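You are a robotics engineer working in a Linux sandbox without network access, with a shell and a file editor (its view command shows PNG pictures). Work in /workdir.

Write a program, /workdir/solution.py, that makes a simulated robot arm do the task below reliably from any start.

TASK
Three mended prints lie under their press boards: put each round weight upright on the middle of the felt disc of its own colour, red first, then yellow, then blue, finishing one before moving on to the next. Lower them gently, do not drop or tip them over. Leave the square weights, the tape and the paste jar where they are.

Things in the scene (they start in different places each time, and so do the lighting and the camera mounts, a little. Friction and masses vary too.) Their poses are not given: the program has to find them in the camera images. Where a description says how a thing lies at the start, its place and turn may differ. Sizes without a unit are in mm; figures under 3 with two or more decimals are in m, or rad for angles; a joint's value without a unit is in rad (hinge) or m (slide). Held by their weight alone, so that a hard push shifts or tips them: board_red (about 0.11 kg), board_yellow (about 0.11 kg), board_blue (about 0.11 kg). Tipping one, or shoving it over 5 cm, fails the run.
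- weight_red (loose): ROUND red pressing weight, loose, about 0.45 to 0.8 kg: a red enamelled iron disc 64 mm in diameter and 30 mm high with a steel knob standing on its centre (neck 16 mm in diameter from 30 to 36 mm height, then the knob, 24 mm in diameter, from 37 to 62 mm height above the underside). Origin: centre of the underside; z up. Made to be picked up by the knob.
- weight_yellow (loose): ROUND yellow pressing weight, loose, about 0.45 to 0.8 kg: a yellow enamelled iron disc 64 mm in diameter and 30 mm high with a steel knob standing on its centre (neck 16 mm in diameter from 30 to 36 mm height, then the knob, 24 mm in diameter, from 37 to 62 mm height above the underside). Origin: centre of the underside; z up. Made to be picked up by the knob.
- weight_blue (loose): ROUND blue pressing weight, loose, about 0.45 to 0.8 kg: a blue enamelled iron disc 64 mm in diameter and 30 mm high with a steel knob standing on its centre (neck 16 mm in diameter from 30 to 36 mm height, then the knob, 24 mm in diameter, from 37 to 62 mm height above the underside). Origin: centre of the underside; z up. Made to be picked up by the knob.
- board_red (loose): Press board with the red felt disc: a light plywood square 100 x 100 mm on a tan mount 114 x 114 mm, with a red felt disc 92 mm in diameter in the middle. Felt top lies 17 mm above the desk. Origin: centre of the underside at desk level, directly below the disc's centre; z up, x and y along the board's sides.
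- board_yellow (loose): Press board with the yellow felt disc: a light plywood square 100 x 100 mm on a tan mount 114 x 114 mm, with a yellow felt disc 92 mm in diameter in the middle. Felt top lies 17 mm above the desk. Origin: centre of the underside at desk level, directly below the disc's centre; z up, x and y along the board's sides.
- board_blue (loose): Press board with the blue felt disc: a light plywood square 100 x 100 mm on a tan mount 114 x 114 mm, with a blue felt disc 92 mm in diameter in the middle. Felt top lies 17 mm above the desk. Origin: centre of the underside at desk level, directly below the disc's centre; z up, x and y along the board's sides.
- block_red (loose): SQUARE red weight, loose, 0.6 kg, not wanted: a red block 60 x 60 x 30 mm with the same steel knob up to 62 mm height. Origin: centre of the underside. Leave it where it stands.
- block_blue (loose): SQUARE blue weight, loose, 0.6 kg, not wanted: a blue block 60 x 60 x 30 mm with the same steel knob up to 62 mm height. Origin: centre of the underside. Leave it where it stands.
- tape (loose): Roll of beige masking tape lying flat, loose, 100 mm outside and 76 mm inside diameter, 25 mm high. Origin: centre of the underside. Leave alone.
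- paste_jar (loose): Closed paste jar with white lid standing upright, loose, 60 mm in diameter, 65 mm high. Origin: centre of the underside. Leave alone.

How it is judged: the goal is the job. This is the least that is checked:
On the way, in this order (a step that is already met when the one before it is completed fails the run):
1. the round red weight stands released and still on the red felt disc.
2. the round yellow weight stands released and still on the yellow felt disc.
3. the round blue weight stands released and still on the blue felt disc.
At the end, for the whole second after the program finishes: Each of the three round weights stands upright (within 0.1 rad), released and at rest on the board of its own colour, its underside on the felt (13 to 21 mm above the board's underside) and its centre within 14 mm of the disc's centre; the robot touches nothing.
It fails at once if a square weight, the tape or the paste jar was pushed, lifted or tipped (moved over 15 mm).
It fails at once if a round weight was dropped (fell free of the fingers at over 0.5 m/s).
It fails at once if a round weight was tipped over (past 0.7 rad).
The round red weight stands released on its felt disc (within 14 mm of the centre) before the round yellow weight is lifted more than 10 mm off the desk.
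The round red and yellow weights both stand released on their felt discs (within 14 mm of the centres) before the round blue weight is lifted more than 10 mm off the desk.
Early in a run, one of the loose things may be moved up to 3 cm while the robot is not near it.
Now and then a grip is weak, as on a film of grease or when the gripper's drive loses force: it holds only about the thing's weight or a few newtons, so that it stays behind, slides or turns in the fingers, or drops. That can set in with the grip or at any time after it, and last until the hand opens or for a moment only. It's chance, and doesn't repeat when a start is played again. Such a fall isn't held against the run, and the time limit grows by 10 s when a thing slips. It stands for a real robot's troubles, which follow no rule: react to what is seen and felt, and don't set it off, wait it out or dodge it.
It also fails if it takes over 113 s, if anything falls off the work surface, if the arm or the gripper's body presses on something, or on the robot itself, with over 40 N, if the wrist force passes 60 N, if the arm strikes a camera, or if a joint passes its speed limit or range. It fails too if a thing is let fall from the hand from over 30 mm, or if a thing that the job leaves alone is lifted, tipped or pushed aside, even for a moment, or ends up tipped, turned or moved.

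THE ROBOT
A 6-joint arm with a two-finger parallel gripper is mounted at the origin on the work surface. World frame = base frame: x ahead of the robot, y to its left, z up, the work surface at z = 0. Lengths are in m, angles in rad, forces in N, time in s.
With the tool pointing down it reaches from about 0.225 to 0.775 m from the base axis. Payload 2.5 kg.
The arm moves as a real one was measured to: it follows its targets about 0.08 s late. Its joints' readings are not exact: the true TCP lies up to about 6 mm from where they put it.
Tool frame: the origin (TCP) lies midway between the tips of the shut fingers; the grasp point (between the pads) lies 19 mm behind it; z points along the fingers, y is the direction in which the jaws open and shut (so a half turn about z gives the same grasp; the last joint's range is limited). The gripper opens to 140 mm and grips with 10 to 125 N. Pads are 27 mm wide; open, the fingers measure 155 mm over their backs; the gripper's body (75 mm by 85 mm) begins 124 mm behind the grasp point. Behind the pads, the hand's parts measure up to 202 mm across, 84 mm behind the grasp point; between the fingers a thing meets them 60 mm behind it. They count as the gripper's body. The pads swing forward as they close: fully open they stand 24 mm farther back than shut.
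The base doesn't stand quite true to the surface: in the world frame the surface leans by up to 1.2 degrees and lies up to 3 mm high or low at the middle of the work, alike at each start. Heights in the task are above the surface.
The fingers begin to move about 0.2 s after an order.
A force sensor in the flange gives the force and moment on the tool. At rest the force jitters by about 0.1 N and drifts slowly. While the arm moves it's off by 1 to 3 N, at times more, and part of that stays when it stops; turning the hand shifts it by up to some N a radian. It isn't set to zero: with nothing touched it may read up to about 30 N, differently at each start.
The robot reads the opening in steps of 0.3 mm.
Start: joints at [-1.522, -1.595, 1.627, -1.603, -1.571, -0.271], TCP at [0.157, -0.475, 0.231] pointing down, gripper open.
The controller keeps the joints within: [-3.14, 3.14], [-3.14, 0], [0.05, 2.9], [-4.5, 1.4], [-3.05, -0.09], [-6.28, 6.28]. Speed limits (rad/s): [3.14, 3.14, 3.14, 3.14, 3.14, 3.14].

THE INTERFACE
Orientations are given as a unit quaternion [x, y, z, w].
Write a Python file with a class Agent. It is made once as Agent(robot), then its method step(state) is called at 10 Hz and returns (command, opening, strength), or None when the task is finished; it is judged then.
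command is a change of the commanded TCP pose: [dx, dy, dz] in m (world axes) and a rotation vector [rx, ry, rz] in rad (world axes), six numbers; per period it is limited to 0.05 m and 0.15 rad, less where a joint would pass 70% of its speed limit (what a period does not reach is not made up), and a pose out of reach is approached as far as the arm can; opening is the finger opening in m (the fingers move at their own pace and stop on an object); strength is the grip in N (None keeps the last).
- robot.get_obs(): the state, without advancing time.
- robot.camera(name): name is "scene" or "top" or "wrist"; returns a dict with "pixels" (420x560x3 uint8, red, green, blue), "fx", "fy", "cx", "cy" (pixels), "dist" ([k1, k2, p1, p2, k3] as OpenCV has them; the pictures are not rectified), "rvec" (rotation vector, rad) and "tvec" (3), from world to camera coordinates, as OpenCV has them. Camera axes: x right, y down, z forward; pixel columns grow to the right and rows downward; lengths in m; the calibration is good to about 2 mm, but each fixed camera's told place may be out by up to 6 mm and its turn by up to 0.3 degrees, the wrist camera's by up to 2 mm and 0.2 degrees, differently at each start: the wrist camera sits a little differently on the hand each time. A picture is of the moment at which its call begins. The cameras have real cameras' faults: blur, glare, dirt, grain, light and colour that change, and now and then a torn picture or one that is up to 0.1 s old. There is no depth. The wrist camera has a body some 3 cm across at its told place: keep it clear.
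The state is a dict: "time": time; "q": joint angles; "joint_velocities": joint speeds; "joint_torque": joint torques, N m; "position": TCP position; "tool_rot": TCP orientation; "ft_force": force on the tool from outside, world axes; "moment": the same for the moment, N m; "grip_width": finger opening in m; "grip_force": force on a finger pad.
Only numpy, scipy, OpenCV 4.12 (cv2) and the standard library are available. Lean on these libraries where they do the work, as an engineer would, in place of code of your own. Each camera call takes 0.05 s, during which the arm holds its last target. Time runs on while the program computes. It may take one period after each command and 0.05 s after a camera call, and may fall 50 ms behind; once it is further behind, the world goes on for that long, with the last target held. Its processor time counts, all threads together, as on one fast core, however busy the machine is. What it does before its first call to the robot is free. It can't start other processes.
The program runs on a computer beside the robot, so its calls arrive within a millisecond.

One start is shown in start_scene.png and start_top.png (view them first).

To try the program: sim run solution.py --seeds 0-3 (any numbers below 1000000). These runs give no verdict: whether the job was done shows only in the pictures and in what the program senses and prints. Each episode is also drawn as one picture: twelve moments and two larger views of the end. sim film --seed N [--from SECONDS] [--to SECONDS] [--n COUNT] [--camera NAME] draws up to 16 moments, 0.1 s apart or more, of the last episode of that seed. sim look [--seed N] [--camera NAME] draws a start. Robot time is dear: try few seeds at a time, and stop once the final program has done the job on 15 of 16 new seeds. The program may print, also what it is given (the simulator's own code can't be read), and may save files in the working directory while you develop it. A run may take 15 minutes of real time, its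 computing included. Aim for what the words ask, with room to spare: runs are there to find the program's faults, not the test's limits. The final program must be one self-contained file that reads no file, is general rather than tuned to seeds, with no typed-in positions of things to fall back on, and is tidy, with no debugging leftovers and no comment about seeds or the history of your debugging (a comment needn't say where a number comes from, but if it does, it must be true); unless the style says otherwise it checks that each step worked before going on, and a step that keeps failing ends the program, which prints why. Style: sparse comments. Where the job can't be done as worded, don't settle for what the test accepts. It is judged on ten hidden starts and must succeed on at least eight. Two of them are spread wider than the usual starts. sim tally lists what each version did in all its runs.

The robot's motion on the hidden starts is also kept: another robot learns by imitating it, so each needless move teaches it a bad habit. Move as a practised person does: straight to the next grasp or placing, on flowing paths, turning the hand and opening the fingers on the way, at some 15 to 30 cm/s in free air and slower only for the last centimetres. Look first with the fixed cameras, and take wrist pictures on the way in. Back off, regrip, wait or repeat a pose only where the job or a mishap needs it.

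View /workdir/start_scene.png

View /workdir/start_top.png

```bash
cd /workdir; ls -la; sim --help; sim run --help; sim film --help; sim look --help; python3 -c "import numpy,scipy,cv2;print(numpy.__version__,scipy.__version__,cv2.__version__)"; nproc
```

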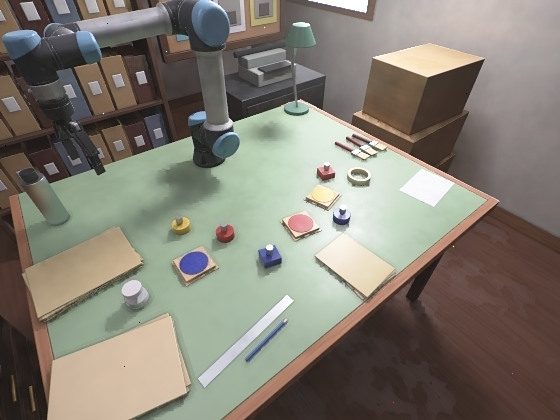

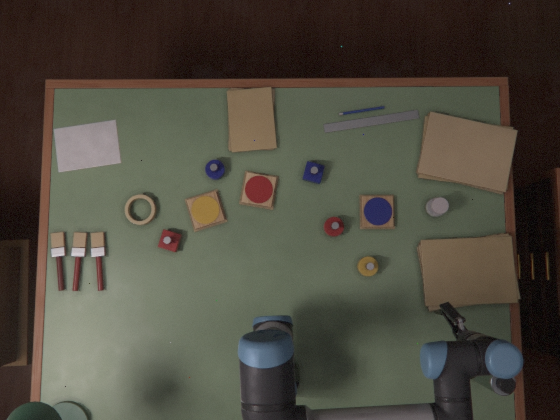

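```text
total 604
drwxr-xr-x  3 agent agent   4096 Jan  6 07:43 .
drwxr-xr-x 23 root  root    4096 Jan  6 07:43 ..
drwxr-xr-x  2 agent agent   4096 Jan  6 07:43 pics
-rw-r--r--  1 agent agent 271128 Jan  1  1970 start_scene.png
-rw-r--r--  1 agent agent 330012 Jan  1  1970 start_top.png
usage: sim [-h] {run,look,film,tally} ...

positional arguments:
  {run,look,film,tally}

options:
  -h, --help            show this help message and exit
usage: sim run [-h] [--seeds SEEDS] [--film] program

positional arguments:
  program

options:
  -h, --help     show this help message and exit
  --seeds SEEDS
  --film
usage: sim film [-h] [--seed SEED] [--from START] [--to STOP] [--n N]
                [--camera CAMERA]

options:
  -h, --help       show this help message and exit
  --seed SEED
  --from START
  --to STOP
  --n N
  --camera CAMERA
usage: sim look [-h] [--seed SEED] [--camera CAMERA]

options:
  -h, --help       show this help message and exit
  --seed SEED
  --camera CAMERA
2.3.5 1.16.1 4.12.0
4
```

```bash
cd /workdir; mkdir -p d; cat > cap.py <<'E'
import pickle, numpy as np, os, time
class Agent:
    def __init__(s, robot):
        s.r=robot
    def step(s, st):
        out={'st':st}
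        for n in ('top','scene','wrist'):
            out[n]=s.r.camera(n)
        out['top2']=s.r.camera('top')
        k=len([f for f in os.listdir('d') if f.startswith('cap')])
        pickle.dump(out,open('d/cap%d_%d.pk'%(k,int(abs(out['top']['tvec'][0])*1e6)),'wb'))
        np.set_printoptions(precision=4,suppress=True)
        print(st)
        for n in ('top','scene','wrist'): print(n,{k:v for k,v in out[n].items() if k!='pixels'})
        return None
E
sim run cap.py --seeds 0-7; ls d pics
```

```text
seed 0: ran (1.5 s)
  peaks (forces smoothed over 0.04 s; joint_speed as a share of its limit): {'wrist_N': 0.03, 'joint_speed': 0.0}
  printed:
    {'time': 0.0, 'q': array([-1.5223, -1.5945,  1.6272, -1.6035, -1.5708, -0.2713]), 'joint_velocities': array([ 0.0006, -0.0003, -0.0009,  0.0001, -0.001 ,  0.0004]), 'joint_torque': array([  0.3492, -22.5796, -23.667 ,  -2.6604,   0.0081,   0.0186]), 'position': array([ 0.1572, -0.4746,  0.2312]), 'tool_rot': array([ 0.8107, -0.5855, -0.    , -0.    ]), 'ft_force': array([  8.9704,  16.8857, -28.2608]), 'moment': array([ 0.5596, -0.0375,  0.1557]), 'grip_force': 0.0, 'grip_width': 0.140112}
    top {'fx': 532.525, 'fy': 532.525, 'cx': 272.58750000000003, 'cy': 212.5625, 'dist': array([0.0161, 0.    , 0.    , 0.    , 0.    ]), 'rvec': array([ 2.1663, -2.1817,  0.1096]), 'tvec': array([0.0001, 0.5341, 1.6868])}
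    scene {'fx': 305.08333333333337, 'fy': 305.08333333333337, 'cx': 279.7916666666667, 'cy': 209.79166666666666, 'dist': array([0., 0., 0., 0., 0.]), 'rvec': array([ 2.1359,  1.087 , -0.4642]), 'tvec': array([-0.3139, -0.2666,  1.46  ])}
    wrist {'fx': 378.34999999999997, 'fy': 378.175, 'cx': 280.375, 'cy': 209.85, 'dist': array([-0.028 ,  0.0185,  0.    ,  0.    ,  0.    ]), 'rvec': array([-0.4918,  3.0475,  0.3478]), 'tvec': array([0.0003, 0.4591, 0.5736])}
seed 1: ran (1.5 s)
  peaks (forces smoothed over 0.04 s; joint_speed as a share of its limit): {'wrist_N': 0.03, 'joint_speed': 0.0}
  printed:
    {'time': 0.0, 'q': array([-1.5223, -1.5945,  1.6272, -1.6035, -1.5708, -0.2713]), 'joint_velocities': array([-0.    ,  0.0001, -0.0008,  0.0004,  0.0006,  0.0011]), 'joint_torque': array([  0.3592, -22.6404, -23.6441,  -2.6535,   0.0593,   0.0431]), 'position': array([ 0.1572, -0.4747,  0.2312]), 'tool_rot': array([ 0.8107, -0.5855, -0.    ,  0.    ]), 'ft_force': array([  2.4164, -16.351 ,  -7.2943]), 'moment': array([ 0.0394, -0.0082,  0.039 ]), 'grip_force': 0.0, 'grip_width': 0.140112}
    top {'fx': 532.525, 'fy': 532.525, 'cx': 272.58750000000003, 'cy': 212.5625, 'dist': array([0.0161, 0.    , 0.    , 0.    , 0.    ]), 'rvec': array([ 2.1468, -2.1905,  0.1111]), 'tvec': array([0.0239, 0.5289, 1.7064])}
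    scene {'fx': 305.08333333333337, 'fy': 305.08333333333337, 'cx': 279.7916666666667, 'cy': 209.79166666666666, 'dist': array([0., 0., 0., 0., 0.]), 'rvec': array([ 2.1163,  1.0481, -0.462 ]), 'tvec': array([-0.3312, -0.2536,  1.446 ])}
    wrist {'fx': 378.34999999999997, 'fy': 378.175, 'cx': 280.375, 'cy': 209.85, 'dist': array([-0.028 ,  0.0185,  0.    ,  0.    ,  0.    ]), 'rvec': array([-0.4918,  3.0475,  0.3478]), 'tvec': array([0.0003, 0.4591, 0.5736])}
seed 2: ran (1.5 s)
  peaks (forces smoothed over 0.04 s; joint_speed as a share of its limit): {'wrist_N': 0.03, 'joint_speed': 0.0}
  printed:
    {'time': 0.0, 'q': array([-1.5223, -1.5945,  1.6272, -1.6035, -1.5708, -0.2713]), 'joint_velocities': array([-0.0001, -0.0004,  0.0005,  0.0007,  0.0002, -0.0002]), 'joint_torque': array([  0.3493, -22.6812, -23.6688,  -2.6613,   0.0123,  -0.0333]), 'position': array([ 0.1572, -0.4746,  0.2312]), 'tool_rot': array([ 0.8107, -0.5855, -0.    , -0.    ]), 'ft_force': array([ -0.6739,  -6.0224, -24.3201]), 'moment': array([ 0.1262, -0.3689,  0.0886]), 'grip_force': 0.0, 'grip_width': 0.140112}
    top {'fx': 532.525, 'fy': 532.525, 'cx': 272.58750000000003, 'cy': 212.5625, 'dist': array([0.0161, 0.    , 0.    , 0.    , 0.    ]), 'rvec': array([ 2.1965, -2.162 ,  0.132 ]), 'tvec': array([-0.0107,  0.5384,  1.7115])}
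    scene {'fx': 305.08333333333337, 'fy': 305.08333333333337, 'cx': 279.7916666666667, 'cy': 209.79166666666666, 'dist': array([0., 0., 0., 0., 0.]), 'rvec': array([ 2.1414,  1.0857, -0.488 ]), 'tvec': array([-0.3084, -0.281 ,  1.464 ])}
    wrist {'fx': 378.34999999999997, 'fy': 378.175, 'cx': 280.375, 'cy': 209.85, 'dist': array([-0.028 ,  0.0185,  0.    ,  0.    ,  0.    ]), 'rvec': array([-0.4918,  3.0475,  0.3478]), 'tvec': array([0.0003, 0.4591, 0.5735])}
seed 3: ran (1.5 s)
  peaks (forces smoothed over 0.04 s; joint_speed as a share of its limit): {'wrist_N': 0.03, 'joint_speed': 0.0}
  printed:
    {'time': 0.0, 'q': array([-1.5223, -1.5945,  1.6272, -1.6035, -1.5708, -0.2713]), 'joint_velocities': array([-0.0003,  0.0004,  0.    ,  0.0009, -0.0004, -0.    ]), 'joint_torque': array([  0.3106, -22.7497, -23.6792,  -2.6094,   0.0342,  -0.0066]), 'position': array([ 0.1572, -0.4747,  0.2312]), 'tool_rot': array([ 0.8107, -0.5855,  0.    , -0.    ]), 'ft_force': array([8.0472, 0.1511, 1.1099]), 'moment': array([-0.0109, -0.1038,  0.0681]), 'grip_force': 0.0, 'grip_width': 0.140112}
    top {'fx': 532.525, 'fy': 532.525, 'cx': 272.58750000000003, 'cy': 212.5625, 'dist': array([0.0161, 0.    , 0.    , 0.    , 0.    ]), 'rvec': array([ 2.2054, -2.1546,  0.0846]), 'tvec': array([0.0077, 0.5147, 1.7221])}
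    scene {'fx': 305.08333333333337, 'fy': 305.08333333333337, 'cx': 279.7916666666667, 'cy': 209.79166666666666, 'dist': array([0., 0., 0., 0., 0.]), 'rvec': array([ 2.1356,  1.0858, -0.475 ]), 'tvec': array([-0.308 , -0.2848,  1.4683])}
    wrist {'fx': 378.34999999999997, 'fy': 378.175, 'cx': 280.375, 'cy': 209.85, 'dist': array([-0.028 ,  0.0185,  0.    ,  0.    ,  0.    ]), 'rvec': array([-0.4918,  3.0475,  0.3478]), 'tvec': array([0.0003, 0.4591, 0.5736])}
seed 4: ran (1.5 s)
  peaks (forces smoothed over 0.04 s; joint_speed as a share of its limit): {'wrist_N': 0.03, 'joint_speed': 0.0}
  printed:
    {'time': 0.0, 'q': array([-1.5223, -1.5945,  1.6272, -1.6035, -1.5708, -0.2713]), 'joint_velocities': array([ 0.0001,  0.0002, -0.0003,  0.    , -0.0007,  0.0006]), 'joint_torque': array([  0.3413, -22.7171, -23.6794,  -2.643 ,  -0.0291,  -0.0253]), 'position': array([ 0.1572, -0.4746,  0.2312]), 'tool_rot': array([ 0.8107, -0.5855, -0.    , -0.    ]), 'ft_force': array([-20.2357,  -1.8594,  -6.0251]), 'moment': array([-0.0995,  0.5559,  0.1705]), 'grip_force': 0.0, 'grip_width': 0.140112}
    top {'fx': 532.525, 'fy': 532.525, 'cx': 272.58750000000003, 'cy': 212.5625, 'dist': array([0.0161, 0.    , 0.    , 0.    , 0.    ]), 'rvec': array([ 2.1771, -2.152 ,  0.1056]), 'tvec': array([0.0084, 0.534 , 1.7086])}
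    scene {'fx': 305.08333333333337, 'fy': 305.08333333333337, 'cx': 279.7916666666667, 'cy': 209.79166666666666, 'dist': array([0., 0., 0., 0., 0.]), 'rvec': array([ 2.1132,  1.0817, -0.4933]), 'tvec': array([-0.3148, -0.2392,  1.465 ])}
    wrist {'fx': 378.34999999999997, 'fy': 378.175, 'cx': 280.375, 'cy': 209.85, 'dist': array([-0.028 ,  0.0185,  0.    ,  0.    ,  0.    ]), 'rvec': array([-0.4918,  3.0475,  0.3478]), 'tvec': array([0.0003, 0.4591, 0.5736])}
seed 5: ran (1.5 s)
  peaks (forces smoothed over 0.04 s; joint_speed as a share of its limit): {'wrist_N': 0.03, 'joint_speed': 0.0}
  printed:
    {'time': 0.0, 'q': array([-1.5223, -1.5945,  1.6272, -1.6035, -1.5708, -0.2713]), 'joint_velocities': array([ 0.0004,  0.0009, -0.0005, -0.0003, -0.    ,  0.0004]), 'joint_torque': array([  0.3458, -22.802 , -23.7258,  -2.6216,  -0.0415,   0.0216]), 'position': array([ 0.1572, -0.4747,  0.2312]), 'tool_rot': array([ 0.8107, -0.5855,  0.    ,  0.    ]), 'ft_force': array([  3.7161, -19.8071,  -3.9264]), 'moment': array([-1.3458, -0.1326, -0.61  ]), 'grip_force': 0.0, 'grip_width': 0.140112}
    top {'fx': 532.525, 'fy': 532.525, 'cx': 272.58750000000003, 'cy': 212.5625, 'dist': array([0.0161, 0.    , 0.    , 0.    , 0.    ]), 'rvec': array([ 2.1638, -2.1973,  0.1183]), 'tvec': array([0.0077, 0.5227, 1.7014])}
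    scene {'fx': 305.08333333333337, 'fy': 305.08333333333337, 'cx': 279.7916666666667, 'cy': 209.79166666666666, 'dist': array([0., 0., 0., 0., 0.]), 'rvec': array([ 2.1234,  1.0834, -0.4551]), 'tvec': array([-0.32  , -0.2725,  1.4585])}
    wrist {'fx': 378.34999999999997, 'fy': 378.175, 'cx': 280.375, 'cy': 209.85, 'dist': array([-0.028 ,  0.0185,  0.    ,  0.    ,  0.    ]), 'rvec': array([-0.4918,  3.0475,  0.3478]), 'tvec': array([0.0003, 0.4591, 0.5736])}
seed 6: ran (1.5 s)
  peaks (forces smoothed over 0.04 s; joint_speed as a share of its limit): {'wrist_N': 0.03, 'joint_speed': 0.0}
  printed:
    {'time': 0.0, 'q': array([-1.5223, -1.5945,  1.6272, -1.6035, -1.5708, -0.2713]), 'joint_velocities': array([-0.0003,  0.0007, -0.    , -0.    , -0.0006,  0.0007]), 'joint_torque': array([  0.3269, -22.722 , -23.6718,  -2.5996,   0.0566,   0.0207]), 'position': array([ 0.1572, -0.4747,  0.2312]), 'tool_rot': array([ 0.8107, -0.5855, -0.    ,  0.    ]), 'ft_force': array([-8.6675, 22.5834,  2.4846]), 'moment': array([ 0.6932,  0.3326, -0.64  ]), 'grip_force': 0.0, 'grip_width': 0.140112}
    top {'fx': 532.525, 'fy': 532.525, 'cx': 272.58750000000003, 'cy': 212.5625, 'dist': array([0.0161, 0.    , 0.    , 0.    , 0.    ]), 'rvec': array([ 2.1946, -2.1661,  0.1004]), 'tvec': array([-0.0158,  0.5372,  1.7048])}
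    scene {'fx': 305.08333333333337, 'fy': 305.08333333333337, 'cx': 279.7916666666667, 'cy': 209.79166666666666, 'dist': array([0., 0., 0., 0., 0.]), 'rvec': array([ 2.1332,  1.0676, -0.4618]), 'tvec': array([-0.3272, -0.2577,  1.4576])}
    wrist {'fx': 378.34999999999997, 'fy': 378.175, 'cx': 280.375, 'cy': 209.85, 'dist': array([-0.028 ,  0.0185,  0.    ,  0.    ,  0.    ]), 'rvec': array([-0.4918,  3.0475,  0.3478]), 'tvec': array([0.0003, 0.4591, 0.5736])}
seed 7: ran (1.5 s)
  peaks (forces smoothed over 0.04 s; joint_speed as a share of its limit): {'wrist_N': 0.03, 'joint_speed': 0.0}
  printed:
    {'time': 0.0, 'q': array([-1.5223, -1.5945,  1.6272, -1.6035, -1.5708, -0.2713]), 'joint_velocities': array([-0.0002,  0.    , -0.    ,  0.0005,  0.0004, -0.0001]), 'joint_torque': array([  0.3401, -22.6698, -23.7094,  -2.5554,  -0.0232,  -0.0644]), 'position': array([ 0.1572, -0.4747,  0.2312]), 'tool_rot': array([ 0.8107, -0.5855,  0.    ,  0.    ]), 'ft_force': array([  4.7685, -15.8395,   1.7117]), 'moment': array([-0.3727, -0.1308, -0.1494]), 'grip_force': 0.0, 'grip_width': 0.140112}
    top {'fx': 532.525, 'fy': 532.525, 'cx': 272.58750000000003, 'cy': 212.5625, 'dist': array([0.0161, 0.    , 0.    , 0.    , 0.    ]), 'rvec': array([ 2.1954, -2.1318,  0.1081]), 'tvec': array([0.0035, 0.5308, 1.6889])}
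    scene {'fx': 305.08333333333337, 'fy': 305.08333333333337, 'cx': 279.7916666666667, 'cy': 209.79166666666666, 'dist': array([0., 0., 0., 0., 0.]), 'rvec': array([ 2.1487,  1.0294, -0.4807]), 'tvec': array([-0.323 , -0.2605,  1.4378])}
    wrist {'fx': 378.34999999999997, 'fy': 378.175, 'cx': 280.375, 'cy': 209.85, 'dist': array([-0.028 ,  0.0185,  0.    ,  0.    ,  0.    ]), 'rvec': array([-0.4918,  3.0475,  0.3478]), 'tvec': array([0.0003, 0.4591, 0.5736])}
8 run
d:
cap0_10662.pk
cap1_7663.pk
cap2_130.pk
cap3_23939.pk
cap4_8413.pk
cap5_7684.pk
cap6_15816.pk
cap7_3479.pk

pics:
```

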